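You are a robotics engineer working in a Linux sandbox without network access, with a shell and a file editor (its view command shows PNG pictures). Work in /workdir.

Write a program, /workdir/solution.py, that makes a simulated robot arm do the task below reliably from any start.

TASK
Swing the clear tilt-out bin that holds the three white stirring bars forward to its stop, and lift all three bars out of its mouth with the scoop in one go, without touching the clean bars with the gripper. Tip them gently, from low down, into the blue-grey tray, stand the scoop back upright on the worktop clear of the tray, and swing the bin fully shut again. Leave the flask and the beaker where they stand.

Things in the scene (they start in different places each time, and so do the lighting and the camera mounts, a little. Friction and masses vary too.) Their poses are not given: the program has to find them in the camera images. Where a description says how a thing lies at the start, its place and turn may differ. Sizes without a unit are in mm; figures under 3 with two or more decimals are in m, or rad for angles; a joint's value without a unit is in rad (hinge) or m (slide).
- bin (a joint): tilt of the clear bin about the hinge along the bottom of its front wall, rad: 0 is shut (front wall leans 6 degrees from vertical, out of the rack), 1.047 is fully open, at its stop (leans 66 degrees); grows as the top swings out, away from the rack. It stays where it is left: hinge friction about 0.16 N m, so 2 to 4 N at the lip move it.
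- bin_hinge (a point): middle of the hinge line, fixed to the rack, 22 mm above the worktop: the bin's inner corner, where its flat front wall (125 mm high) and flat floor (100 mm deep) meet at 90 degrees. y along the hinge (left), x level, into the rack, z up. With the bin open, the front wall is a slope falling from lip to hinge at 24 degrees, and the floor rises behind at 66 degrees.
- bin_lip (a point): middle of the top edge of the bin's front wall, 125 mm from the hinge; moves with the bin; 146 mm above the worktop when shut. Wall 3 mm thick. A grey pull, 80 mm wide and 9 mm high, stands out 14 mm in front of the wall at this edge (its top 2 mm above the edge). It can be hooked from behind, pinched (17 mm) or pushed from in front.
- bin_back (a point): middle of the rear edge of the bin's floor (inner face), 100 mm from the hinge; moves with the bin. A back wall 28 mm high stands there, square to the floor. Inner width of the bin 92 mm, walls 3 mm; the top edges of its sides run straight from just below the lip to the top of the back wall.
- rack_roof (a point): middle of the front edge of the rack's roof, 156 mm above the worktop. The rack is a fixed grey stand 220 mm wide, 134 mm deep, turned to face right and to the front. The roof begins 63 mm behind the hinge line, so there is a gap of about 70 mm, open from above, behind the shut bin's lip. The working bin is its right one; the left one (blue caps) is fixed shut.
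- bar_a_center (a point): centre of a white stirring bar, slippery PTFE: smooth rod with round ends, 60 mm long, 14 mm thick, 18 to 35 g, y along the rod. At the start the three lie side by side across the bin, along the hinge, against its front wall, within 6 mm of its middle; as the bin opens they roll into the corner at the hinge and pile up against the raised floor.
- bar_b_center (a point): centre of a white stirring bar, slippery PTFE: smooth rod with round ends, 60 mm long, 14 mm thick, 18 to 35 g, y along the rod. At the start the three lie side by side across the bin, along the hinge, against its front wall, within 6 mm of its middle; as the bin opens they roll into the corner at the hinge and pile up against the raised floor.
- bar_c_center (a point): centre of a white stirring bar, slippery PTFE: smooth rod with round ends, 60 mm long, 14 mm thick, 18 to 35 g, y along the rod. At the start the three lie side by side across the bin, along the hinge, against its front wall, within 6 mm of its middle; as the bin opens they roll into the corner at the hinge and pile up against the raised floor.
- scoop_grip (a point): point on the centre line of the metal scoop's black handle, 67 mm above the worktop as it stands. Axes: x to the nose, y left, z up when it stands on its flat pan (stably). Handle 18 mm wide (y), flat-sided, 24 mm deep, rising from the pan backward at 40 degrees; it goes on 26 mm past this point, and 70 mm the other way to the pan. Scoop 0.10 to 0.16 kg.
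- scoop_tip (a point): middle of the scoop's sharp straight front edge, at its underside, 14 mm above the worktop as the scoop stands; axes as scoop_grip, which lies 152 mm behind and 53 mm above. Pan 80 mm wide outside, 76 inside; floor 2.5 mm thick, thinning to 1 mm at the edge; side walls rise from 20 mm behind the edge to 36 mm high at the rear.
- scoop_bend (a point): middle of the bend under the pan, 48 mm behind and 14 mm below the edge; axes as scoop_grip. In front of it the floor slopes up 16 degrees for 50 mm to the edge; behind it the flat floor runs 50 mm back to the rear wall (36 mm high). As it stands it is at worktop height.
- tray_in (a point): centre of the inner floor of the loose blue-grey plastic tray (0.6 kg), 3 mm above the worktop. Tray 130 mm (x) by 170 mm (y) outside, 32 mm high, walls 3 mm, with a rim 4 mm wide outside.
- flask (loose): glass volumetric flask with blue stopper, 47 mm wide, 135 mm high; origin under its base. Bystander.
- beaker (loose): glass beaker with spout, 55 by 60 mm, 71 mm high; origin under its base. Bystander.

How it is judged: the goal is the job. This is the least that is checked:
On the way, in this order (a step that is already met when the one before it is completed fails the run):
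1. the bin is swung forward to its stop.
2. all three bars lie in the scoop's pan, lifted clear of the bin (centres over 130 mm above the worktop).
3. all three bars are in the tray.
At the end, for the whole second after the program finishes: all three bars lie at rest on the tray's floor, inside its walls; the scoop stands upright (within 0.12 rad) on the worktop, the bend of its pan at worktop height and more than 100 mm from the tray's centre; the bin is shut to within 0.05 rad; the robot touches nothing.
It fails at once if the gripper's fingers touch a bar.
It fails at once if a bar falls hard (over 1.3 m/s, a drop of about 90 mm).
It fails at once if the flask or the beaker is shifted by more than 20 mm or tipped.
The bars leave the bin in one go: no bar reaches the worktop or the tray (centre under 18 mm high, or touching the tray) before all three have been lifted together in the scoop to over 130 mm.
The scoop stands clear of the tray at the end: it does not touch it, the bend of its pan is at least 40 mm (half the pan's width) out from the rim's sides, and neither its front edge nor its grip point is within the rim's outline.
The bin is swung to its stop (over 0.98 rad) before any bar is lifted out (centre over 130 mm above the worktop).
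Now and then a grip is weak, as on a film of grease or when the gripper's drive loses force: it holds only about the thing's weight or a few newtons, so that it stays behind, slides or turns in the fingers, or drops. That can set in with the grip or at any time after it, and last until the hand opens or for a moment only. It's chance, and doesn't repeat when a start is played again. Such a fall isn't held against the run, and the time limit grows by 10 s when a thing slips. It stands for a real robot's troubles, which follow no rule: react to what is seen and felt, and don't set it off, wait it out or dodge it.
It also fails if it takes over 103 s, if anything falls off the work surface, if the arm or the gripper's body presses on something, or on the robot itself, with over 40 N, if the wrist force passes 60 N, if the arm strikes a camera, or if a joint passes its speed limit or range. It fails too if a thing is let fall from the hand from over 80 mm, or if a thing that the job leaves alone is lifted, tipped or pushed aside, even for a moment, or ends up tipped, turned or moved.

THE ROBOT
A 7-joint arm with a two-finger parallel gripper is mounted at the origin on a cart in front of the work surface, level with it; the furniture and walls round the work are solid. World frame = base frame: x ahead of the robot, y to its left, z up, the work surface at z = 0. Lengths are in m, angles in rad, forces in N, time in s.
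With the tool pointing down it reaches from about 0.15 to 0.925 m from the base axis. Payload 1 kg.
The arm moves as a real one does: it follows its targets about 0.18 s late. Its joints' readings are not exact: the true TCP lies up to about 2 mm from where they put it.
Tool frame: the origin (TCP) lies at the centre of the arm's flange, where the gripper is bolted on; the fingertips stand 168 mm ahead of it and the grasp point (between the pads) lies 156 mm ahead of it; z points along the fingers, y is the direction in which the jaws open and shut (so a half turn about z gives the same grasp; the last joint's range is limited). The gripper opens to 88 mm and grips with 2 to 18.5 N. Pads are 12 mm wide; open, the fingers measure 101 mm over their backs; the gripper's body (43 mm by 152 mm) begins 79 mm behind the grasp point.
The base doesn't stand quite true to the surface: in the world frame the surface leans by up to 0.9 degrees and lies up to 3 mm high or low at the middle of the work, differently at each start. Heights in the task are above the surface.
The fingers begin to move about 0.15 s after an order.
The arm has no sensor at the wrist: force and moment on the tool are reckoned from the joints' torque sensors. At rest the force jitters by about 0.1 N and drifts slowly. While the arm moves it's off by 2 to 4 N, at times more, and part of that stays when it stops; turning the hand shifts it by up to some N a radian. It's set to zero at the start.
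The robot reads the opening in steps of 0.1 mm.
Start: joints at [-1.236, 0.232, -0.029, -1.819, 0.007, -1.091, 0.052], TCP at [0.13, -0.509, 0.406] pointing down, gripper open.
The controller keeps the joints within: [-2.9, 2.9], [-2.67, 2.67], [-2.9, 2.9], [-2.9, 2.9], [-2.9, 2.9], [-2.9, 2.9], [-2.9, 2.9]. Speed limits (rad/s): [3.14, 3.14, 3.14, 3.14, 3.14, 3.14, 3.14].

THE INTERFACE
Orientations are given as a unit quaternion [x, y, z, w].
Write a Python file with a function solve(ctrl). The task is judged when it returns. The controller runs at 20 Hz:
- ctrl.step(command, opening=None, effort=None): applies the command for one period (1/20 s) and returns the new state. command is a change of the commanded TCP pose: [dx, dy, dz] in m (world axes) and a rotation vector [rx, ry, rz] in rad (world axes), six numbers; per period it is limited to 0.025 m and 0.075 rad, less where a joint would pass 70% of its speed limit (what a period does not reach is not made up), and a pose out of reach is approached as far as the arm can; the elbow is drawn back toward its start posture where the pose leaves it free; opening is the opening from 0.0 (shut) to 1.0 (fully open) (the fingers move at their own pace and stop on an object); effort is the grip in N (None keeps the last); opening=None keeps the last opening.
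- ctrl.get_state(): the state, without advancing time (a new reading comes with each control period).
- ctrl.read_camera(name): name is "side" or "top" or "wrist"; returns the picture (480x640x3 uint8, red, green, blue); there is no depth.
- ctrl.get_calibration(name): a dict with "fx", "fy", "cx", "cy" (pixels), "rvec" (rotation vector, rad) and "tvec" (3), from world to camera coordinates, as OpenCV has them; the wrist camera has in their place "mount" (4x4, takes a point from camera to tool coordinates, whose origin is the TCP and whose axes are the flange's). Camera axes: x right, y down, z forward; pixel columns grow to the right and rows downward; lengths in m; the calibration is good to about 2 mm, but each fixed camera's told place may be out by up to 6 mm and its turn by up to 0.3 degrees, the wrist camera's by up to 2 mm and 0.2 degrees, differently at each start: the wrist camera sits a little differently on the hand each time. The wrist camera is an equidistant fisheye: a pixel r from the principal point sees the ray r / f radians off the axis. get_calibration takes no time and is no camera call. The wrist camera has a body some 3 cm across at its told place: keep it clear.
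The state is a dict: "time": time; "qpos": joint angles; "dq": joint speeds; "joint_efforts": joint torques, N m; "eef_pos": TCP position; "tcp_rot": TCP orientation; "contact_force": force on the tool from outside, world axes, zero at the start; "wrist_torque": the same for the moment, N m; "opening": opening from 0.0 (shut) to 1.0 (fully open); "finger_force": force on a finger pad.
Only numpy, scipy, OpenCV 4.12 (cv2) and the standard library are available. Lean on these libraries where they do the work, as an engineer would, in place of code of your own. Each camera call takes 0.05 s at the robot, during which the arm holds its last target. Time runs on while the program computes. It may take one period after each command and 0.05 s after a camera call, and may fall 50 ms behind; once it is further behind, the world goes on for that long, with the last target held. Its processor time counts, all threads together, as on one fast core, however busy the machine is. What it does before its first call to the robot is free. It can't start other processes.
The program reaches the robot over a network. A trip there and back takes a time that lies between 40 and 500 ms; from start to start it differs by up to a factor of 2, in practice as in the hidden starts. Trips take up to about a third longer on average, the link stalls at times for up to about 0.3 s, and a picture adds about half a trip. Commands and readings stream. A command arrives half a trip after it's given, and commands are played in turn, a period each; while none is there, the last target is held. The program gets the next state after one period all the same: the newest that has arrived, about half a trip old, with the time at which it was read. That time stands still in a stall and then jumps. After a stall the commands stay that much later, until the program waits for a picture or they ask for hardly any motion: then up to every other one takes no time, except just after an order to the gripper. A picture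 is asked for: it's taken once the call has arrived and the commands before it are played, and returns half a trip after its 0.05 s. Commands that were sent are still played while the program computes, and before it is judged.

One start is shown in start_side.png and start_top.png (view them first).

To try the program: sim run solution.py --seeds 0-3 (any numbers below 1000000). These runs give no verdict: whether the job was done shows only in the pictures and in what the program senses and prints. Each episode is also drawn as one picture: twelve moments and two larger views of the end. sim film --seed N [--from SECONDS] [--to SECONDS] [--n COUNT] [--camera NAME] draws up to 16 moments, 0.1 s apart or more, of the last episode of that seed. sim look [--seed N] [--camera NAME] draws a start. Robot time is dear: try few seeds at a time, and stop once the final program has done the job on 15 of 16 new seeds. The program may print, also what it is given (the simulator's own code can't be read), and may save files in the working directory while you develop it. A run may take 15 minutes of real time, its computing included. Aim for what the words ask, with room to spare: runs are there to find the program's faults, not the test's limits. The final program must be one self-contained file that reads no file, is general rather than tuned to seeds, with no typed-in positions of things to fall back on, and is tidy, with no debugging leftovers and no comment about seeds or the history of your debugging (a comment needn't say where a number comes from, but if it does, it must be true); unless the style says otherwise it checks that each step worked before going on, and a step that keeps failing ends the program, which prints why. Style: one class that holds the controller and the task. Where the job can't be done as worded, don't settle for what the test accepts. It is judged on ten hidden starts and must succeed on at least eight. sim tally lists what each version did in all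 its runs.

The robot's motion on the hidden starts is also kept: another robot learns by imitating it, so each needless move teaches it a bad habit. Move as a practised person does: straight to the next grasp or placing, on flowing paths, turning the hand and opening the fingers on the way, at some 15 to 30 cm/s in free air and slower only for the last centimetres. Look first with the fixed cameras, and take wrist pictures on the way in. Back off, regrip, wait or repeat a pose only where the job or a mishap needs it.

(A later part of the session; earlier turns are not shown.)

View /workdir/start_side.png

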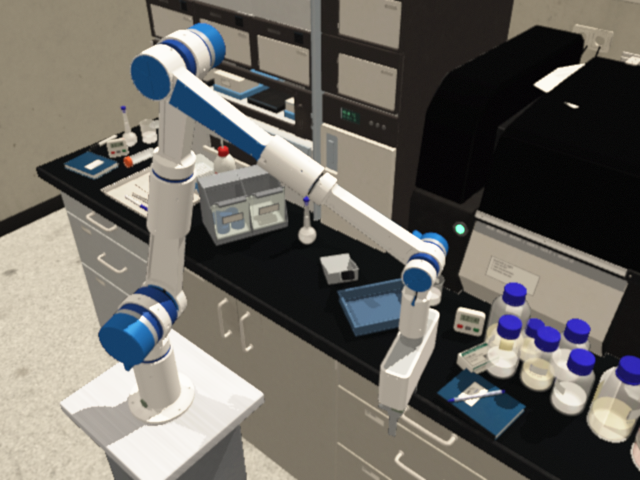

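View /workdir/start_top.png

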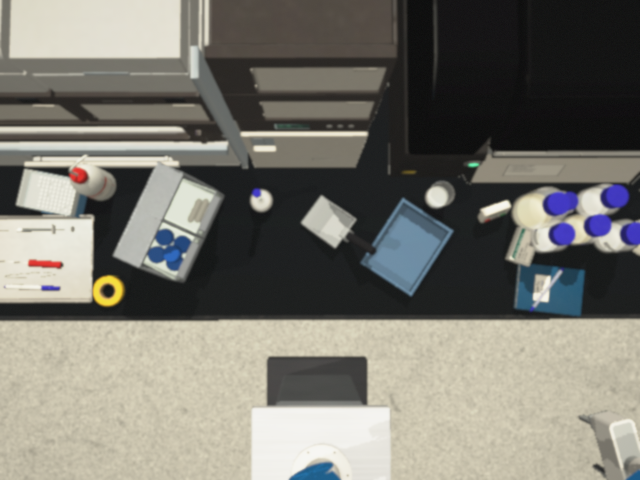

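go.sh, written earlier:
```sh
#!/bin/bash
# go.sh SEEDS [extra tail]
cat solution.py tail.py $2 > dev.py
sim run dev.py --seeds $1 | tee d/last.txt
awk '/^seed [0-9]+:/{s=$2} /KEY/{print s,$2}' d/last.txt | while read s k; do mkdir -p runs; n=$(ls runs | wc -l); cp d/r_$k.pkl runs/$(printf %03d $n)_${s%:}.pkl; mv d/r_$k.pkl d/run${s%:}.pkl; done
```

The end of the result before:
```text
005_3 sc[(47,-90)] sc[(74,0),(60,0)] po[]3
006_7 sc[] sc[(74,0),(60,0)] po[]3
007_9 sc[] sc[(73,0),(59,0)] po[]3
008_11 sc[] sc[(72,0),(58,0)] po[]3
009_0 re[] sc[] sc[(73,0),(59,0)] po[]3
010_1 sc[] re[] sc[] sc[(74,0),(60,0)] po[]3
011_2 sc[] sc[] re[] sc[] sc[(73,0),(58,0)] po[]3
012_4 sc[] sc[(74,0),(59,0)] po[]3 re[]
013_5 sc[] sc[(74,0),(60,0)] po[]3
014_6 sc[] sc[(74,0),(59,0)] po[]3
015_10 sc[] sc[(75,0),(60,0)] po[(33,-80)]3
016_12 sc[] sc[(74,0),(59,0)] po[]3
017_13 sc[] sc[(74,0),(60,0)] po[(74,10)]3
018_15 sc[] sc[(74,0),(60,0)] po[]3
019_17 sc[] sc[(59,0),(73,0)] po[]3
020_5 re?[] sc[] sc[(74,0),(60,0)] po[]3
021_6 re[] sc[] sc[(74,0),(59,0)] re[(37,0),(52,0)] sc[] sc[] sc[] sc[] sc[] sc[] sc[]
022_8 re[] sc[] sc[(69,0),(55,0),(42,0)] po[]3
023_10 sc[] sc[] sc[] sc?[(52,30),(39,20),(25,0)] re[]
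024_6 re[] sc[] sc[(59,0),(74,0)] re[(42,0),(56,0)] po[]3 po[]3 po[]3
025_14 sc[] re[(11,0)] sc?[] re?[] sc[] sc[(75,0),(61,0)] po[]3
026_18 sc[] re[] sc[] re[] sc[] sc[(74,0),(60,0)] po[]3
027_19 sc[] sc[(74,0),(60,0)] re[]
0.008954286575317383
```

```bash
cd /workdir && cat solution.py
```

```bash
cd /workdir && cat go.sh tail.py weak.py; sim tally
```

```text
"""Open the tilt-out bin, scoop its three stirring bars into the tray, and tidy up."""
from contextlib import suppress
from types import SimpleNamespace

import cv2
import numpy as np
from scipy import ndimage
from scipy.optimize import least_squares
from scipy.spatial.transform import Rotation

MM, DEG = 1e-3, np.pi / 180
PERIOD = .05
inv = np.linalg.inv


# ---------------------------------------------------------------- geometry

def pose(x=0., y=0., z=0., yaw=0., pitch=0., roll=0.):
    """A 4x4 pose. A positive pitch dips the x axis."""
    T = np.eye(4)
    T[:3, :3] = Rotation.from_euler("ZYX", [yaw, pitch, roll]).as_matrix()
    T[:3, 3] = x, y, z
    return T


def coords(T):
    """The six arguments of pose() that give T."""
    return np.r_[T[:3, 3], Rotation.from_matrix(T[:3, :3]).as_euler("ZYX")]


def apply(T, points):
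    """Points carried by one pose, or by each of a stack of poses."""
    return np.asarray(points) @ np.swapaxes(T[..., :3, :3], -1, -2) + (T[:, None, :3, 3] if T.ndim > 2 else T[:3, 3])


def wrap(angle, turn=2 * np.pi):
    return (angle + turn / 2) % turn - turn / 2


def lattice(xs, ys, z):
    """Points at every x and y (mm), at a height that may depend on x."""
    return np.array([(x, y, h) for x, h in np.broadcast(xs, z) for y in ys]) * MM


def shifted(poses, reach, step):
    """Each of the poses at every level shift within reach."""
    shifts = np.arange(-reach, reach + step / 2, step)
    out = np.tile(np.array(poses), (len(shifts), len(shifts), 1, 1, 1))
    out[..., 0, 3] += shifts[:, None, None]
    out[..., 1, 3] += shifts[None, :, None]
    return out.reshape(-1, 4, 4)


def edges(*lines, step=4.):
    """Samples of straight edges (from, to; mm) that are seen with their bright side on the left.

    Each sample is followed by a point a little further along its edge.
    """
    out = []
    for a, b in np.array(lines, float):
        length = np.linalg.norm(b - a)
        n = max(2, round(length / step))
        at = a + np.outer((np.arange(n) + .5) / n, b - a)
        out.append(np.stack([at, at + (b - a) / length], 1).reshape(-1, 3))
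    return np.concatenate(out) * MM


def thinned(samples, every):
    return samples.reshape(-1, 2, 3)[::every].reshape(-1, 3)


def mirrored(*lines):
    """The edges and their mirror images in y."""
    return list(lines) + [((b[0], -b[1], b[2]), (a[0], -a[1], a[2])) for a, b in lines]


def across(x, z, half):
    """An edge along y, bright toward +x; a negative half width turns it round."""
    return (x, half, z), (x, -half, z)


# ---------------------------------------------------------------- the arm

# Each joint's axis, and the link that leads up to it.
AXES = np.array([(0, 0, 1), (0, 1, 0), (0, 0, 1), (0, -1, 0), (0, 0, 1), (0, -1, 0), (0, 0, 1)], float)
LINKS = np.array([(0, 0, 0), (0, .0644, .2298), (0, 0, 0), (0, -.0603, .5207), (0, 0, 0), (0, -.0351, .4585), (0, 0, .1192)])
JOINT_SPEED = 1.4  # well under the speed at which the controller cuts a command short


def joint_step(q, before, after):
    """The least joint motion that takes the tool through a small change of pose."""
    R, at, origins, axes = np.eye(3), np.zeros(3), [], []
    for link, axis, turn in zip(LINKS, AXES, Rotation.from_rotvec(AXES * q[:, None]).as_matrix()):
        at = at + R @ link
        origins.append(at)
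        axes.append(R @ axis)
        R = R @ turn
    jacobian = np.c_[np.cross(axes, at - np.array(origins)), axes].T
    return np.linalg.lstsq(jacobian, twist(before, after), rcond=.01)[0]


def twist(before, after):
    """The shift and the rotation vector between two poses."""
    return np.r_[after[:3, 3] - before[:3, 3], Rotation.from_matrix(after[:3, :3] @ before[:3, :3].T).as_rotvec()]


# ---------------------------------------------------------------- the things

# The rack's frame lies in the hinge: x into the rack, y left, z up.
HINGE_Z, ROOF_Z = 22 * MM, 156 * MM
LEAN, STOP = 6 * DEG, 1.047


def bin_frame(angle):
    """The bin in the rack's frame: x along its floor, z along its front wall."""
    return pose(pitch=-LEAN - angle)


RIM = ((12, 45.7, 109), (78, 45.7, 49.6)), ((78, 49.3, 49.6), (12, 49.3, 109))
PULL = across(-16.5, 125, 36)
BIN_SHUT = edges(*mirrored(*RIM, ((-6, 39.6, 125), (-15, 39.6, 125))), PULL, across(0, -1, 42))
BIN_OPEN = edges(*mirrored(*RIM), across(-.9, 122.1, 42), across(-1.1, 126.5, 42), across(102.5, 25.6, 42),
                 across(98.7, 30, -42), across(102.6, -3.3, -42))
RACK_FIXED = np.r_[edges(((62.2, 158, 132.4), (62.2, -50, 132.4)), step=6),
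                   apply(pose(y=108 * MM) @ bin_frame(0), edges(*RIM, step=6))]
RACK_OUTLINE = edges(((127, -54, 133), (127, 160, 133)), ((127, 162, 133), (65, 162, 133)),
                     ((65, -55, 133), (127, -55, 133)), ((-4, 160, -22), (-4, -54, -22)),
                     ((-2, -56, -22), (60, -56, -22)), step=8)

# The tray's frame lies on the worktop under its middle.
TRAY_FLOOR, TRAY_TOP = 3 * MM, 32 * MM
TRAY_INSIDE, TRAY_OUTSIDE = np.array([62, 82]) * MM, np.array([69, 89]) * MM
TRAY_RIM = edges(across(69, 32, -86), across(-69, 32, 86), *mirrored(((66, 89, 32), (-66, 89, 32))), step=8)

BAR_AREA = 800  # square mm, seen from above

# The scoop's frame lies in the middle of its front edge.
TIP_Z, HANDLE_SLOPE = 14 * MM, 40 * DEG
SCOOP_OUTLINE = edges(across(0, .7, -37),
                      *mirrored(((-2, 40.3, .3), (-17, 40.3, -3.5)), ((-26, 40.3, 0), (-76, 40.3, 18.3)),
                                ((-90, 40.3, 22), (-97, 40.3, 22)), ((-98.4, 38, 22), (-98.4, 17, 22))), step=2.5)
SCOOP_SKETCH = thinned(SCOOP_OUTLINE, 3)
SCOOP_EDGES = np.r_[SCOOP_OUTLINE, edges(*mirrored(((-98, 36, -14), (-98, 20, -14))), step=2.5)]
KEEL_X = np.arange(-150, 1, 2.)
KEEL = lattice(KEEL_X, [0], np.interp(KEEL_X, [-150, -109, -98, -48, 0], [30, -4.5, -14, -14, 0]))
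PAN = lattice(np.linspace(-98, 0, 8), np.linspace(-40, 40, 6), -14)
SCOOP_HULL = np.r_[PAN, lattice([-115, -135, -155, -178], [-25, 0, 25], [0, 15, 34, 55])]

# The hand's frame lies between the fingertips: x toward the camera, z back up the fingers.
HAND = pose(z=168 * MM, roll=np.pi)
FINGER_HALF = 5 * MM
HAND_HULL = np.r_[lattice([-6, 6], [-25, 0, 25], 0), lattice([-22, 0, 22], np.linspace(-76, 76, 9), 91),
                  lattice([92], [-37, -5], 135), lattice([-55, 55], [-55, 55], 287)]  # fingers, body, camera, wrist
PADS = pose(z=17 * MM)
GRASP = pose(-135 * MM, 0, 39 * MM, pitch=-26 * DEG) @ inv(PADS)  # the hand in the scoop's frame
AJAR, GRIP_FORCE, HANDLE_OPENING = .55, 18.5, 18 / 88

FAST, BRISK, SLOW = .27, .16, .05
CARRY_PITCH, HANGING = -4 * DEG, 70 * DEG
PUSH_Y = 25 * MM  # the pull is pushed left of its middle, which keeps the hand's body from the flask
WORK_X = .65  # the hand keeps this side of the instruments behind the worktop, some too dark to see
TALL = .14  # the height allowed for whatever else stands on the worktop

# The plan of the worktop.
CELL = 2 * MM
PLAN_X, PLAN_Y = np.arange(.25, .8, CELL), np.arange(-.6, .6, CELL)
PLAN = np.stack(np.broadcast_arrays(PLAN_X[:, None], PLAN_Y, 0.), -1)


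class Trouble(Exception):
    """A step cannot be completed."""


class Mishap(Trouble):
    """The scoop is not where it should be, in the hand or on the worktop; this can be put right."""


# ---------------------------------------------------------------- pictures

def make_view(image, calibration, tool=None):
    """A picture with its camera and its gradient, in red or in blue. The wrist camera needs the tool's pose."""
    if tool is None:
        from_world = pose(*calibration["tvec"])
        from_world[:3, :3] = Rotation.from_rotvec(calibration["rvec"]).as_matrix()
    else:
        from_world = inv(tool @ calibration["mount"])
    smooth = [cv2.GaussianBlur(image[..., k].astype(np.float32), (0, 0), .7) for k in (0, 2)]
    red, blue = ([cv2.Sobel(c, -1, 1, 0, scale=1 / 8), cv2.Sobel(c, -1, 0, 1, scale=1 / 8)] for c in smooth)
    stronger = np.where(1.5 * cv2.magnitude(*red) > cv2.magnitude(*blue), red, blue)
    return SimpleNamespace(image=image, tool=tool, from_world=from_world,
                           focal=np.array([calibration["fx"], calibration["fy"]]),
                           centre=np.array([calibration["cx"], calibration["cy"]]),
                           gradient=np.dstack(stronger))


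def project(view, points):
    p = points @ view.from_world[:3, :3].T + view.from_world[:3, 3]
    if view.tool is None:
        return p[..., :2] / p[..., 2:] * view.focal + view.centre
    r = np.hypot(p[..., :1], p[..., 1:2]) + 1e-12
    return p[..., :2] * (np.arctan2(r, p[..., 2:]) / r) * view.focal + view.centre


def project_edges(view, samples):
    """The pixels of edge samples, and the unit normals toward their bright side."""
    px = project(view, samples)
    along = px[..., 1::2, :] - px[..., ::2, :]
    normal = np.stack([along[..., 1], -along[..., 0]], -1)
    return px[..., ::2, :], normal / (np.linalg.norm(normal, axis=-1, keepdims=True) + 1e-9)


def pick(image, px):
    return cv2.remap(image, px.astype(np.float32), None, cv2.INTER_LINEAR)


def search(view, samples, poses, blur=1.5, either_way=False):
    """Of many poses of an edge model, the one that the picture shows best, and its score from 0 to 1."""
    gradient, scores = cv2.GaussianBlur(view.gradient, (0, 0), blur), []
    for batch in np.array_split(poses, len(poses) // 2000 + 1):
        px, normal = project_edges(view, apply(batch, samples))
        g = pick(gradient, px)
        size = np.linalg.norm(g, axis=-1) + 1e-6
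        aligned = (g * normal).sum(-1) / size
        scores.extend((np.where(aligned > 0, 1, .6 * either_way) * aligned ** 6 * size / (size + 5)).mean(1))
    return poses[np.argmax(scores)], max(scores)


def match(view, samples, reach, either_way):
    """Look along each sample's normal for its edge: whether found, at which pixel, and the normal.

    With either_way, an edge that is bright on the wrong side will do where there is no better one.
    """
    px, normal = project_edges(view, samples)
    offsets = np.arange(-reach - .5, reach + .6, .5)
    g = pick(view.gradient, px[:, None] + offsets[:, None] * normal[:, None])
    signed = (g * normal[:, None]).sum(-1)
    rise = abs(signed) if either_way else signed
    peak = (rise[:, 1:-1] > rise[:, :-2]) & (rise[:, 1:-1] >= rise[:, 2:])
    peak &= (rise > np.maximum(2.5, .85 * np.linalg.norm(g, axis=-1)))[:, 1:-1]
    merit = peak * np.sqrt(rise[:, 1:-1].clip(0)) * np.exp(-(offsets[1:-1] / reach) ** 2)
    merit[signed[:, 1:-1] < 0] *= .4
    rows, k = np.arange(len(px)), merit.argmax(1) + 1
    before, at, after = rise[rows, k - 1], rise[rows, k], rise[rows, k + 1]
    shift = offsets[k] + .25 * (before - after) / np.minimum(before - 2 * at + after, -1e-6)
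    return peak.any(1), px + shift[:, None] * normal, normal


def fit(view, model, start, spread, reaches=(6, 3, 2), either_way=False):
    """Fit model(parameters), a set of edge samples in the world, to a picture.

    spread says how far each parameter may be from its start. Returns the parameters
    and the share of the samples that lie on an edge.
    """
    start, spread = np.array(start, float), np.array(spread, float)
    u = np.zeros(len(start))
    for reach in reaches:
        found, px, normal = match(view, model(start + u * spread), reach, either_way)

        def misses(u):
            return ((project(view, model(start + u * spread)[::2]) - px) * normal).sum(1)[found]

        def residuals(u):
            miss, soft = misses(u), reach / 4
            return np.r_[np.sign(miss) * soft * np.sqrt(np.log1p((miss / soft) ** 2)), u]

        u = least_squares(residuals, u, ftol=1e-2, max_nfev=8).x
    return start + u * spread, (abs(misses(u)) < 1.2).sum() / len(found)


def fit_pose(view, samples, start, spread, reaches=(6, 3, 2), either_way=False):
    """Fit a rigid edge model, letting it shift and turn in the frame of its start pose."""
    x, share = fit(view, lambda x: apply(start @ pose(*x), samples), np.zeros(len(spread)), spread,
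                   reaches, either_way)
    return start @ pose(*x), share


def plan_colours(view, height):
    """Red, green and blue of the top picture laid on the plan at this height."""
    return pick(view.image, project(view, PLAN + (0, 0, height))).astype(int).transpose(2, 0, 1)


def patches(mask, least, most):
    """The x, y points of each patch of the plan whose area lies between the bounds."""
    labels, _ = ndimage.label(mask)
    area = np.bincount(labels.ravel())[1:] * CELL ** 2
    return [PLAN[labels == k + 1][:, :2] for k in np.flatnonzero((area > least) & (area < most))]


def best_pose(view, name, samples, groups):
    """The upright pose of a thing in the top picture, from groups of candidates."""
    tries = [search(view, samples, poses, blur=1.) for poses in groups]
    start, score = max(tries, key=lambda t: t[1], default=(None, 0))
    if score < .45:
        raise Trouble(f"the top camera does not show the {name}")
    return fit_pose(view, samples, start, [.01, .01, 1e-5, .1], (3, 2))[0]


def find_rack(view):
    """By the blue caps in its left bin."""
    r, g, b = plan_colours(view, .05)
    caps = ((b > 1.7 * r) & (b > 1.25 * g) & (g > 1.25 * r) & (b > 70)).astype(np.uint8)
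    caps = cv2.morphologyEx(cv2.morphologyEx(caps, cv2.MORPH_OPEN, np.ones((4, 4))), cv2.MORPH_CLOSE, np.ones((5, 5)))
    turns = np.array([pose(yaw=yaw) @ pose(-.04, -.108, HINGE_Z) for yaw in np.arange(10, 100, 3) * DEG])
    return best_pose(view, "rack", RACK_OUTLINE,
                     [shifted(pose(*p.mean(0)) @ turns, .015, .005) for p in patches(caps, .002, .009)])


def find_tray(view):
    r, g, b = plan_colours(view, TRAY_TOP)
    groups = []
    for p in patches((b > 1.12 * r) & (g > 1.07 * r) & (b > 75), .012, .05):
        centre, _, turn = cv2.minAreaRect(p.astype(np.float32))
        groups.append(shifted([pose(*centre, 0, yaw * DEG) for yaw in (turn, turn + 90)], .004, .004))
    return best_pose(view, "tray", TRAY_RIM, groups)


def find_scoop(view):
    """By its pale pan; the nose is taken to point away from the robot."""
    r, g, b = plan_colours(view, TIP_Z)
    pale = cv2.morphologyEx(((r > 85) & (b < 1.15 * r)).astype(np.uint8), cv2.MORPH_CLOSE, np.ones((3, 3)))
    core = cv2.distanceTransform(pale, cv2.DIST_L2, 5) * CELL > .031
    turns = np.array([pose(yaw=yaw) @ pose(.05, 0, TIP_Z) for yaw in np.arange(-60, 120, 4) * DEG])
    return best_pose(view, "scoop", SCOOP_SKETCH,
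                     [shifted(pose(*p.mean(0)) @ turns, .006, .003) for p in patches(core, 1e-4, .0015)])


def resting(pitch):
    """The scoop, dipped by this angle, with its lowest point at height zero."""
    return pose(z=-apply(pose(pitch=pitch), KEEL)[:, 2].min(), pitch=pitch)


def bars_in_pan(view, scoop):
    """The bars that show in the pan as bright ridges, each as (mm behind the edge, turn from crosswise).

    A bar lying along the rear wall is hidden by it.
    """
    xs, ys = np.mgrid[-108:13, -60:61]
< truncated lines 338-716 >
...e("the wrist camera does not show the scoop")
            self.correct_bias((scoop - self.scoop)[:2, 3])
            self.scoop, self.scoop_foot = scoop, scoop[:3, 3] - (0, 0, TIP_Z)
        grasp = self.scoop @ GRASP
        self.move(HAND, [(grasp @ pose(z=.045), BRISK), (grasp @ pose(z=.02), BRISK), (grasp, .08)], .3)
        self.wait(1.5, lambda: self.state["finger_force"] > .8 * GRIP_FORCE, 0., GRIP_FORCE)
        self.held = inv(self.target) @ self.scoop
        if not self.grip_is_firm():
            raise Mishap("the fingers have no firm hold on the handle")
        if not self.inside_bin(self.scoop):
            self.move(self.held, [(pose(z=.03) @ self.scoop, BRISK)], .3, watch=self.grip_is_firm)
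            self.wait(.1)
            self.check_grip(self.look(settle=False), 8, give=MM)

    def in_bin(self, up_floor, up_wall, pitch):
        """The scoop with its edge so many mm from the open bin's corner, dipped by so many degrees."""
        return self.at_rack(*apply(bin_frame(STOP), (up_floor, 0, up_wall)), pitch)

    def over_bin(self, scoop):
        x, y, _ = (inv(self.rack) @ scoop)[:3, 3]
        return x > -.118 and abs(y) < .03

    def inside_bin(self, scoop):
        return self.over_bin(scoop) and (inv(self.rack) @ scoop)[2, 3] < .085

    def way_to_mouth(self):
        """Legs to the pose before the bin's mouth. Bars from a failed try go back in, so that all three leave together."""
        scoop, mouth = self.target @ self.held, self.at_rack(-145, 0, 92, 32)
        if not self.over_bin(scoop):
            return self.carry(mouth)
        legs = [] if self.inside_bin(scoop) else [(self.in_bin(60, 55, 0), .12), (self.in_bin(30, 50, 20), .07)]
        return legs + [(self.in_bin(12, 48, 44), SLOW), (self.in_bin(16, 60, 44), .03),
                       (self.in_bin(26, 110, 44), .12), (mouth, BRISK)]

    def scoop_bars(self):
        deeper = 0.
        for _ in range(3):
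            self.move(self.held, self.way_to_mouth(), watch=self.grip_is_firm)
            self.check_grip(self.look(settle=False), 8, give=MM)

            # Down the front wall on the sloping part of the pan, until its edge is under the bars.
            self.move(self.held, [(self.in_bin(17, 105, 44), BRISK), (self.in_bin(2, 70, 44), .1),
                                  (self.in_bin(-1, 50, 44), .06), (self.in_bin(-1, 20, 44), .06),
                                  (self.in_bin(-1, 1.2 - deeper, 44), .035)], .3, watch=self.grip_is_firm)
            self.wait(.1)
            # Up the raised floor while levelling, so that the bars roll back into the pan; then out of the mouth.
            legs = [(self.in_bin(up_floor, gap - deeper, pitch), SLOW)
                    for up_floor, gap, pitch in ((7, 1.8, 42), (22, 1.1, 31), (44, .3, 16), (68, -.3, -2))]
            legs += [(self.at_rack(-8, 0, 95, -5), .1), (self.at_rack(-45, 0, 150, -5), BRISK)]
            self.move(self.held, legs, .3, watch=lambda: self.weak_for < .25)
            if self.all_aboard():
                self.bars = "pan"
                return
            if self.held_within(3):  # it has not been dragged round, so its edge fell short of the floor
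                deeper += 1.2
        raise Trouble("the scoop does not bring up all three bars")

    def all_aboard(self):
        """Whether the lifted scoop holds all the bars: three in sight, or two before one at the rear wall."""
        self.wait(.2)
        view = self.look(settle=False)
        self.check_grip(view, 25)
        bars = bars_in_pan(view, view.tool @ self.held)
        if len(bars) >= 3 or len(bars) == 2 and any(abs(back - 73) < 5 and abs(turn) <= 10 for back, turn in bars):
            return True
        # Leaning back rolls the hindmost bar out of sight.
        self.move(self.held, [(self.at_rack(-45, 0, 158, -12), SLOW)], watch=self.grip_is_firm)
        self.wait(.6)
        view = self.look(settle=False)
        self.check_grip(view, 25)
        return len(bars_in_pan(view, view.tool @ self.held)) >= 2

    def pouring_poses(self, quarter):
        """The scoop along one of the tray's four directions, from level to steep, each as low as the tray allows."""
        half = TRAY_INSIDE[quarter % 2]
        centre = self.tray[:2, 3]
        frame = pose(*centre, self.worktop(*centre), coords(self.tray)[3] + quarter * np.pi / 2)
        poses = []
        for pitch in (0, 8, 14, 20, 25, 30, 35, 40):
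            x = np.interp(pitch, [20, 30, 40], [107, 86, 72]) * MM - (half + TRAY_INSIDE[0]) / 2
            keel = apply(pose(x, pitch=pitch * DEG), KEEL)
            below = np.where(keel[:, 0] < 6 * MM - half, TRAY_TOP, TRAY_FLOOR)
            poses.append(frame @ pose(x, 0, (below + 6 * MM - keel[:, 2]).max(), pitch=pitch * DEG))
        return poses

    def awkwardness(self, poses):
        """Pouring is best done across the arm's line, where the wrist is at ease, and with nothing near the hand."""
        x, y, _, yaw = coords(poses[0])[:4]
        twisted = wrap(yaw - np.arctan2(y, x) - 68 * DEG)
        points = apply(np.array(poses), np.r_[SCOOP_HULL[len(PAN):], apply(GRASP, HAND_HULL)])
        under = self.on_plan(self.heights, points)
        crowded = ((under > TRAY_TOP) & (points[..., 2] < under)).any()
        return abs(twisted) * (1.2 if twisted > 0 else 1) + 1.2 * crowded + 2.5 * (points[..., 0].max() > WORK_X)

    def pour_bars(self):
        poses = min((self.pouring_poses(quarter) for quarter in range(4)), key=self.awkwardness)
        legs = self.carry(pose(z=.035) @ poses[0] @ pose(pitch=CARRY_PITCH), .22)
        legs += [(pose(z=.004) @ poses[1], .09)] + [(p, SLOW) for p in poses[2:]]
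        for steeper in (0, 8, 16):
            self.move(self.held, legs + [(poses[-1] @ pose(pitch=steeper * DEG), SLOW)], .55, watch=self.grip_is_firm)
            self.wait(.15)
            self.move(self.held, [(pose(z=.03) @ poses[-1], .12), (pose(z=.06) @ poses[-1] @ pose(-.03, pitch=-18 * DEG), BRISK)],
                      .35, watch=self.grip_is_firm)
            view = self.look()
            self.check_grip(view, 25)
            self.counted = count_in_tray(view, self.tray, view.tool @ self.held) >= 3
            if self.counted or not bars_in_pan(view, view.tool @ self.held):
                self.bars = "tray"
                return
            legs = [(poses[-2], .08)]
        raise Trouble("the bars do not roll out of the scoop")

    def clear_of_tray(self, scoops, margin):
        """Whether scoops stand with their bend well out from the tray's rim, and all the rest outside it."""
        outside = (abs(apply(inv(self.tray) @ scoops, np.r_[[(-.048, 0, 0)], SCOOP_HULL])[..., :2]) - TRAY_OUTSIDE).max(2)
        return (outside[:, 0] > .04 + margin) & (outside.min(1) > margin / 2)

    def clear_of_bin(self, scoops):
        """Whether scoops leave room for the hand to shut the bin."""
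        points = apply(inv(self.rack) @ scoops, SCOOP_HULL)
        return ~((points[..., 0] > -.2) & (abs(points[..., 1] - PUSH_Y) < .08)).any(1)

    def stands_clear(self, scoop):
        upright = scoop[2, 2] > np.cos(.07) and abs(scoop[2, 3] - TIP_Z - self.worktop(*scoop[:2, 3])) < .008
        return upright and self.clear_of_tray(scoop[None], .008)[0] and self.clear_of_bin(scoop[None])[0]

    def free_spot(self):
        """Where to stand the scoop: on bare worktop, well clear of the tray, and on the way back to the bin."""
        here, onward = self.target @ HAND, self.at_rack(-150, 0, 0)
        spots = shifted([pose(*here[:2, 3], TIP_Z, yaw) for yaw in np.arange(30, 91, 15) * DEG], .42, .02)
        spots = spots[self.on_plan(self.bare, spots[:, :3, 3]) & (spots[:, 0, 3] < WORK_X - .03)]
        spots = spots[self.on_plan(self.bare, apply(spots, SCOOP_HULL)).all(1)]
        hand = apply(spots, apply(GRASP, HAND_HULL))
        roomy = (self.on_plan(self.heights, hand) < hand[..., 2] - .015) & (hand[..., 0] < WORK_X - .02)
        spots = spots[roomy.all(1) & self.clear_of_tray(spots, .025)
                      & self.clear_of_bin(spots @ pose(.015)) & self.clear_of_bin(pose(y=.015) @ spots)]
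        if not len(spots):
            raise Trouble("there is no free place to stand the scoop")
        yaws, hands = np.arctan2(spots[:, 1, 0], spots[:, 0, 0]), (spots @ GRASP)[:, :2, 3]
        cost = sum(np.linalg.norm(hands - T[:2, 3], axis=1) + .1 * abs(yaws - coords(T)[3]) for T in (here, onward))
        spot = spots[np.argmin(cost)]
        return pose(z=self.worktop(*spot[:2, 3])) @ spot

    def let_go(self):
        """Open the fingers and draw them back off the handle."""
        self.held = None
        self.wait(1.5, lambda: self.state["opening"] > HANDLE_OPENING + .05, AJAR, GRIP_FORCE)
        self.move(HAND, [(self.target @ HAND @ pose(z=.07), BRISK)], .3)

    def stand_scoop(self):
        spot = self.free_spot()
        legs = self.carry(pose(z=.04) @ spot) + [(pose(z=.012) @ spot, .12), (pose(z=-.001) @ spot, .04)]
        self.move(self.held, legs, .4, watch=self.grip_is_firm)
        self.wait(.1)
        self.scoop = spot
        self.let_go()
        scoop = self.see_scoop(spot)
        if scoop is None or not self.stands_clear(scoop):
            raise Mishap("the scoop does not stand as it should")
        self.scoop = scoop

    # ------------------------------------------------------------ putting a slip right

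    def recover(self):
        """Go on if the grip is good again. Otherwise put the scoop down, and find it and the bars anew."""
        if self.held is not None:
            view = self.look()
            scoop = view.tool @ self.held
            if self.inside_bin(scoop) or self.over_bin(scoop) and not self.handle_in_fingers():
                if not self.grip_is_firm():
                    self.leave_in_bin()
                return
            seen = self.handle_in_fingers() and self.see_held(view)
            if seen and self.grip_is_firm() and self.can_go_on(view):
                return
            at_place = np.linalg.norm((self.target @ HAND - self.scoop @ GRASP)[:3, 3]) < .05
            if self.handle_in_fingers() and at_place:
                self.move(HAND, [(self.scoop @ GRASP, .08)], .3)
            elif self.handle_in_fingers():
                self.lay_down(seen)
            elif not at_place:
                self.scoop = scoop  # it has fallen from about here
            self.let_go()
        self.scoop = self.find_again()

    def can_go_on(self, view):
        """Whether the step that was broken off can be taken up again without a new grip."""
        scoop = view.tool @ self.held
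        if self.bars == "bin":
            return self.held_within(25 if self.over_bin(scoop) else 8)
        return self.held_within(25) and (self.bars == "tray" or len(bars_in_pan(view, scoop)) > 0)

    def leave_in_bin(self):
        """Rest the scoop on the bin's front wall, let go of it, and see how it has settled there."""
        rest = self.in_bin(4, 12, 35)
        if self.handle_in_fingers():
            self.move(self.held, [(rest, .07)], .3)
        self.held = None
        self.wait(1.5, lambda: self.state["opening"] > HANDLE_OPENING + .05, AJAR, GRIP_FORCE)
        self.move(HAND, [(rest @ GRASP @ pose(z=.06), BRISK)], .3)
        view = self.look()
        wall = self.at_rack(0, 0, 0, 90 - (LEAN + STOP) / DEG)
        fits = []
        for dip in range(0, 21, 4):
            lies = np.array([wall @ pose(-back, y) @ resting(dip * DEG)
                             for back in np.arange(0, .023, .001) for y in np.arange(-.004, .0041, .001)])
            start, _ = search(view, SCOOP_OUTLINE, lies, either_way=True)
            fits.append(fit_pose(view, SCOOP_EDGES, start, [.001, .002, .001, .03, .02, .01], either_way=True))
        scoop, share = max(fits, key=lambda t: t[1])
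        self.scoop = scoop if share > .4 else self.find_again()
        self.bars = "bin"

    def lay_down(self, seen):
        """Set the drooping scoop on its edge, and let it pivot in a light grip until it stands on its pan."""
        pads = coords(self.target @ HAND @ PADS)
        hanging = pose(*pads[:4], HANGING) @ pose(*-(GRASP @ PADS)[:3, 3])
        if not seen:
            self.held = inv(self.target) @ hanging
        scoop = self.target @ self.held
        droop = np.arctan2(-scoop[2, 0], scoop[2, 2])
        spot = self.free_spot()
        ground = spot @ pose(z=-TIP_Z - MM)
        hull = np.r_[SCOOP_HULL, apply(inv(scoop) @ hanging, PAN)]  # it may yet swing all the way down
        legs = self.carry(pose(z=.025) @ ground @ resting(droop), BRISK, hull) + [(ground @ resting(droop), SLOW)]
        self.move(self.held, legs, .6, watch=self.handle_in_fingers)
        self.wait(.3, effort=3.)
        between_pads = (inv(self.held) @ HAND @ PADS)[:3, 3]
        arc = zip(np.linspace(droop, 0, 8), np.linspace(pads[4], coords(GRASP)[4], 8))
        self.move(HAND @ PADS, [(ground @ pose(*apply(resting(dip), between_pads), pitch=tilt), .1) for dip, tilt in arc], .3)
        self.wait(.2)
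        self.scoop = spot

    def find_again(self):
        """The loose scoop's pose, with the hand left poised over it."""
        scoop = None if self.bars == "pan" else self.see_scoop(self.scoop)
        if scoop is None:
            self.survey_again()
            scoop = self.approach_scoop()
        if scoop is None or scoop[2, 2] < np.cos(55 * DEG):
            raise Trouble("the scoop has fallen so that it cannot be picked up again")
        return scoop

    def survey_again(self):
        """Draw the hand back out of the top camera's way and find the tray, the scoop and the bars."""
        hand = coords(self.target @ HAND)
        aside = pose(PLAN_X[0] + .05, hand[1], .24, hand[3])
        self.move(HAND, [(pose(*hand[:2], max(hand[2], .2), *hand[3:]), BRISK), (aside, FAST)], opening=AJAR)
        self.wait(.3)
        view, unbias = self.look_from_top(), pose(*-self.bias)
        tray = unbias @ self.tray
        with suppress(Trouble):  # the scoop may lie across it
            tray = find_tray(view)
        try:
            scoop = find_scoop(view)
        except Trouble:  # not on the dark worktop: look for its edges near where it fell
            x, y, _, yaw = coords(unbias @ self.scoop @ pose(-.05))[:4]
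            lies = [pose(x, y, z, yaw + turn * DEG) @ resting(dip * DEG) @ pose(.05)
                    for turn in range(-40, 41, 5) for z, dip in ((0, 0), (.01, 25))]
            scoop = best_pose(view, "fallen scoop", SCOOP_SKETCH, [shifted(lies, .1, .004)])
        self.tray, self.scoop = inv(unbias) @ tray, inv(unbias) @ scoop
        self.heights[tray_box(tray, .012) & (self.heights == 0)] = TRAY_TOP
        self.bare &= ~tray_box(tray, .024)
        if self.bars == "pan":
            arrived = count_in_tray(view, tray, scoop)
            self.bars, self.counted = "tray" if arrived else "bin", arrived == 3


def solve(ctrl):
    try:
        BarTransfer(ctrl).run()
    except Trouble as trouble:
        print("Stopped:", trouble)
```

```text
#!/bin/bash
# go.sh SEEDS [extra tail]
cat solution.py tail.py $2 > dev.py
sim run dev.py --seeds $1 | tee d/last.txt
awk '/^seed [0-9]+:/{s=$2} /KEY/{print s,$2}' d/last.txt | while read s k; do mkdir -p runs; n=$(ls runs | wc -l); cp d/r_$k.pkl runs/$(printf %03d $n)_${s%:}.pkl; mv d/r_$k.pkl d/run${s%:}.pkl; done

import pickle as _pk, sys as _sys, traceback as _tb
class _Rec:
    def __init__(s,c): s.c=c; s.log=[]; s.pics=[]; s.job=None
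    def tag(s):
        f=_sys._getframe(2); n=[]
        while f: 
            if f.f_code.co_name in('run','use_scoop'): break
            n+=[f.f_code.co_name]*(f.f_code.co_name!='g'); f=f.f_back
        return n[-1] if n else ''
    def step(s,cmd,opening=None,effort=None):
        st=s.c.step(cmd,opening,effort); s.log.append((st,s.job.target,s.tag())); return st
    def get_state(s): return s.c.get_state()
    def get_calibration(s,n): return s.c.get_calibration(n)
    def read_camera(s,n):
        im=s.c.read_camera(n); st=s.c.get_state()
        s.pics.append(dict(cam=n,im=im,st=st,tag=s.tag(),cal=s.c.get_calibration(n),job={k:v for k,v in vars(s.job).items() if k not in('ctrl','heights','bare')})); return im
def _spy(name,show):
    f=getattr(BarTransfer,name)
    def g(self,*a,**k):
        r=f(self,*a,**k); print('%.1f'%self.state['time'],name,show(self,r,a)); return r
    setattr(BarTransfer,name,g)
def _dev(s):
    c=twist(GRASP@PADS,inv(s.held)@HAND@PADS); return (c[:3]*1000).round(1),(c[3:]/DEG).round(1)
_fit=fit; _sh=[]
def fit(*a,**k):
    r=_fit(*a,**k); _sh.append(round(float(r[1]),2)); return r
_spy('see_held',lambda s,r,a:(r,*_dev(s),_sh[-1],bars_in_pan(a[0],a[0].tool@s.held)))
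_spy('see_bin',lambda s,r,a:(round(r[0],3),((r[1]-s.rack)[:3,3]*1000).round(1),_sh[-1]))
_spy('see_scoop',lambda s,r,a:r is not None and (((r-a[0])[:3,3]*1000).round(1),(coords(r)[3:]/DEG).round(1),_sh[-1]))
_spy('pour_bars',lambda s,r,a:s.counted)
_spy('leave_in_bin',lambda s,r,a:((coords(inv(s.rack)@s.scoop)*[1e3,1e3,1e3,57.3,57.3,57.3]).round(1),_sh[-1]))
np.set_printoptions(suppress=True,legacy='1.25')
def solve(ctrl):
    r=_Rec(ctrl); r.job=BarTransfer(r)
    try: r.job.run(); print('DONE')
    except Trouble as t: print('Stopped:',t)
    except BaseException: print(_tb.format_exc())
    key='%.6f'%abs(ctrl.get_calibration('top')['tvec'][0])
    q=np.array([x[0]['qpos'] for x in r.log]); print('q6max %.2f q7min %.2f q3max %.2f'%(q[:,5].max(),q[:,6].min(),abs(q[:,2]).max()))
    print('KEY',key)
    _pk.dump(dict(log=r.log,pics=r.pics,job={k:v for k,v in vars(r.job).items() if k!='ctrl'}),open('/workdir/d/r_%s.pkl'%key,'wb'))

_CASES=CASES
_st=_Rec.step
def _step(s,cmd,opening=None,effort=None):
    key='%.6f'%abs(s.c.get_calibration('top')['tvec'][0]); tag,dt,dur,hide=_CASES[key]
    w=s.__dict__.setdefault('w',dict(t0=None,on=False,done=False)); now=s.c.get_state()['time']
    if w['t0'] is None and s.tag()==tag and (s.job.held is not None or opening==0.): w['t0']=now
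    if w['t0'] is not None and not w['done'] and not w['on'] and now>=w['t0']+dt: w['on']=True; print('WEAK',round(now,1))
    if w['on'] and (now>w['t0']+dt+dur or (opening or 0)>.3): w['on']=False; w['done']=True; effort=18.5; print('FIRM',round(now,1))
    if w['on']: effort=2.
    if hide==2 and w['on']: opening=.35
    if hide==2 and w['done'] and not w.get('tend'): opening=0.
    if w['on'] or w['done'] and not w.get('tend'): w['last']=now; w['tend']=w['done']
    st=s.c.step(cmd,opening,effort); s.log.append((st,s.job.target,s.tag())); return _mask(s,st,hide)
def _mask(s,st,hide):
    s.hide=hide; w=getattr(s,'w',{})
    if hide==1 and 'last' in w and st['time']<w['last']+1 and st['finger_force']>1: st=dict(st,finger_force=18.5)
    return st
_Rec.step=_step
_Rec.get_state=lambda s:_mask(s,s.c.get_state(),getattr(s,'hide',0))
version 1, p0.py: 2 runs, on seeds 0-1; peak wrist force 0 N, highest fall 0 mm, largest shift of a thing to be left alone 0 mm
version 2, p1.py: 1 runs, on seeds 0; peak wrist force 0 N, highest fall 0 mm, largest shift of a thing to be left alone 0 mm
version 3, p0.py: 18 runs, on seeds 2-19; peak wrist force 0 N, highest fall 0 mm, largest shift of a thing to be left alone 0 mm
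version 4, p2.py: 1 runs, on seeds 0; peak wrist force 14 N, highest fall 0 mm, largest shift of a thing to be left alone 0 mm
version 5, dev.py: 5 runs, on seeds 0-4; peak wrist force 14 N, highest fall 7 mm, largest shift of a thing to be left alone 0 mm
version 6, dev.py: 4 runs, on seeds 3,7,9,11; peak wrist force 12 N, highest fall 4 mm, largest shift of a thing to be left alone 0 mm
version 7, dev.py: 4 runs, on seeds 0-2,4; peak wrist force 14 N, highest fall 11 mm, largest shift of a thing to be left alone 0 mm
version 8, dev.py: 8 runs, on seeds 5-6,8,10,12-13,15,17; peak wrist force 43 N, highest fall 7 mm, largest shift of a thing to be left alone 0 mm
version 9, dev.py: 4 runs, on seeds 5-6,8,10; peak wrist force 12 N, highest fall 802 mm, largest shift of a thing to be left alone 0 mm
version 10, dev.py: 5 runs, on seeds 6,14,16,18-19; peak wrist force 60 N, highest fall 25 mm, largest shift of a thing to be left alone 0 mm
The program as it stands hasn't run.
```

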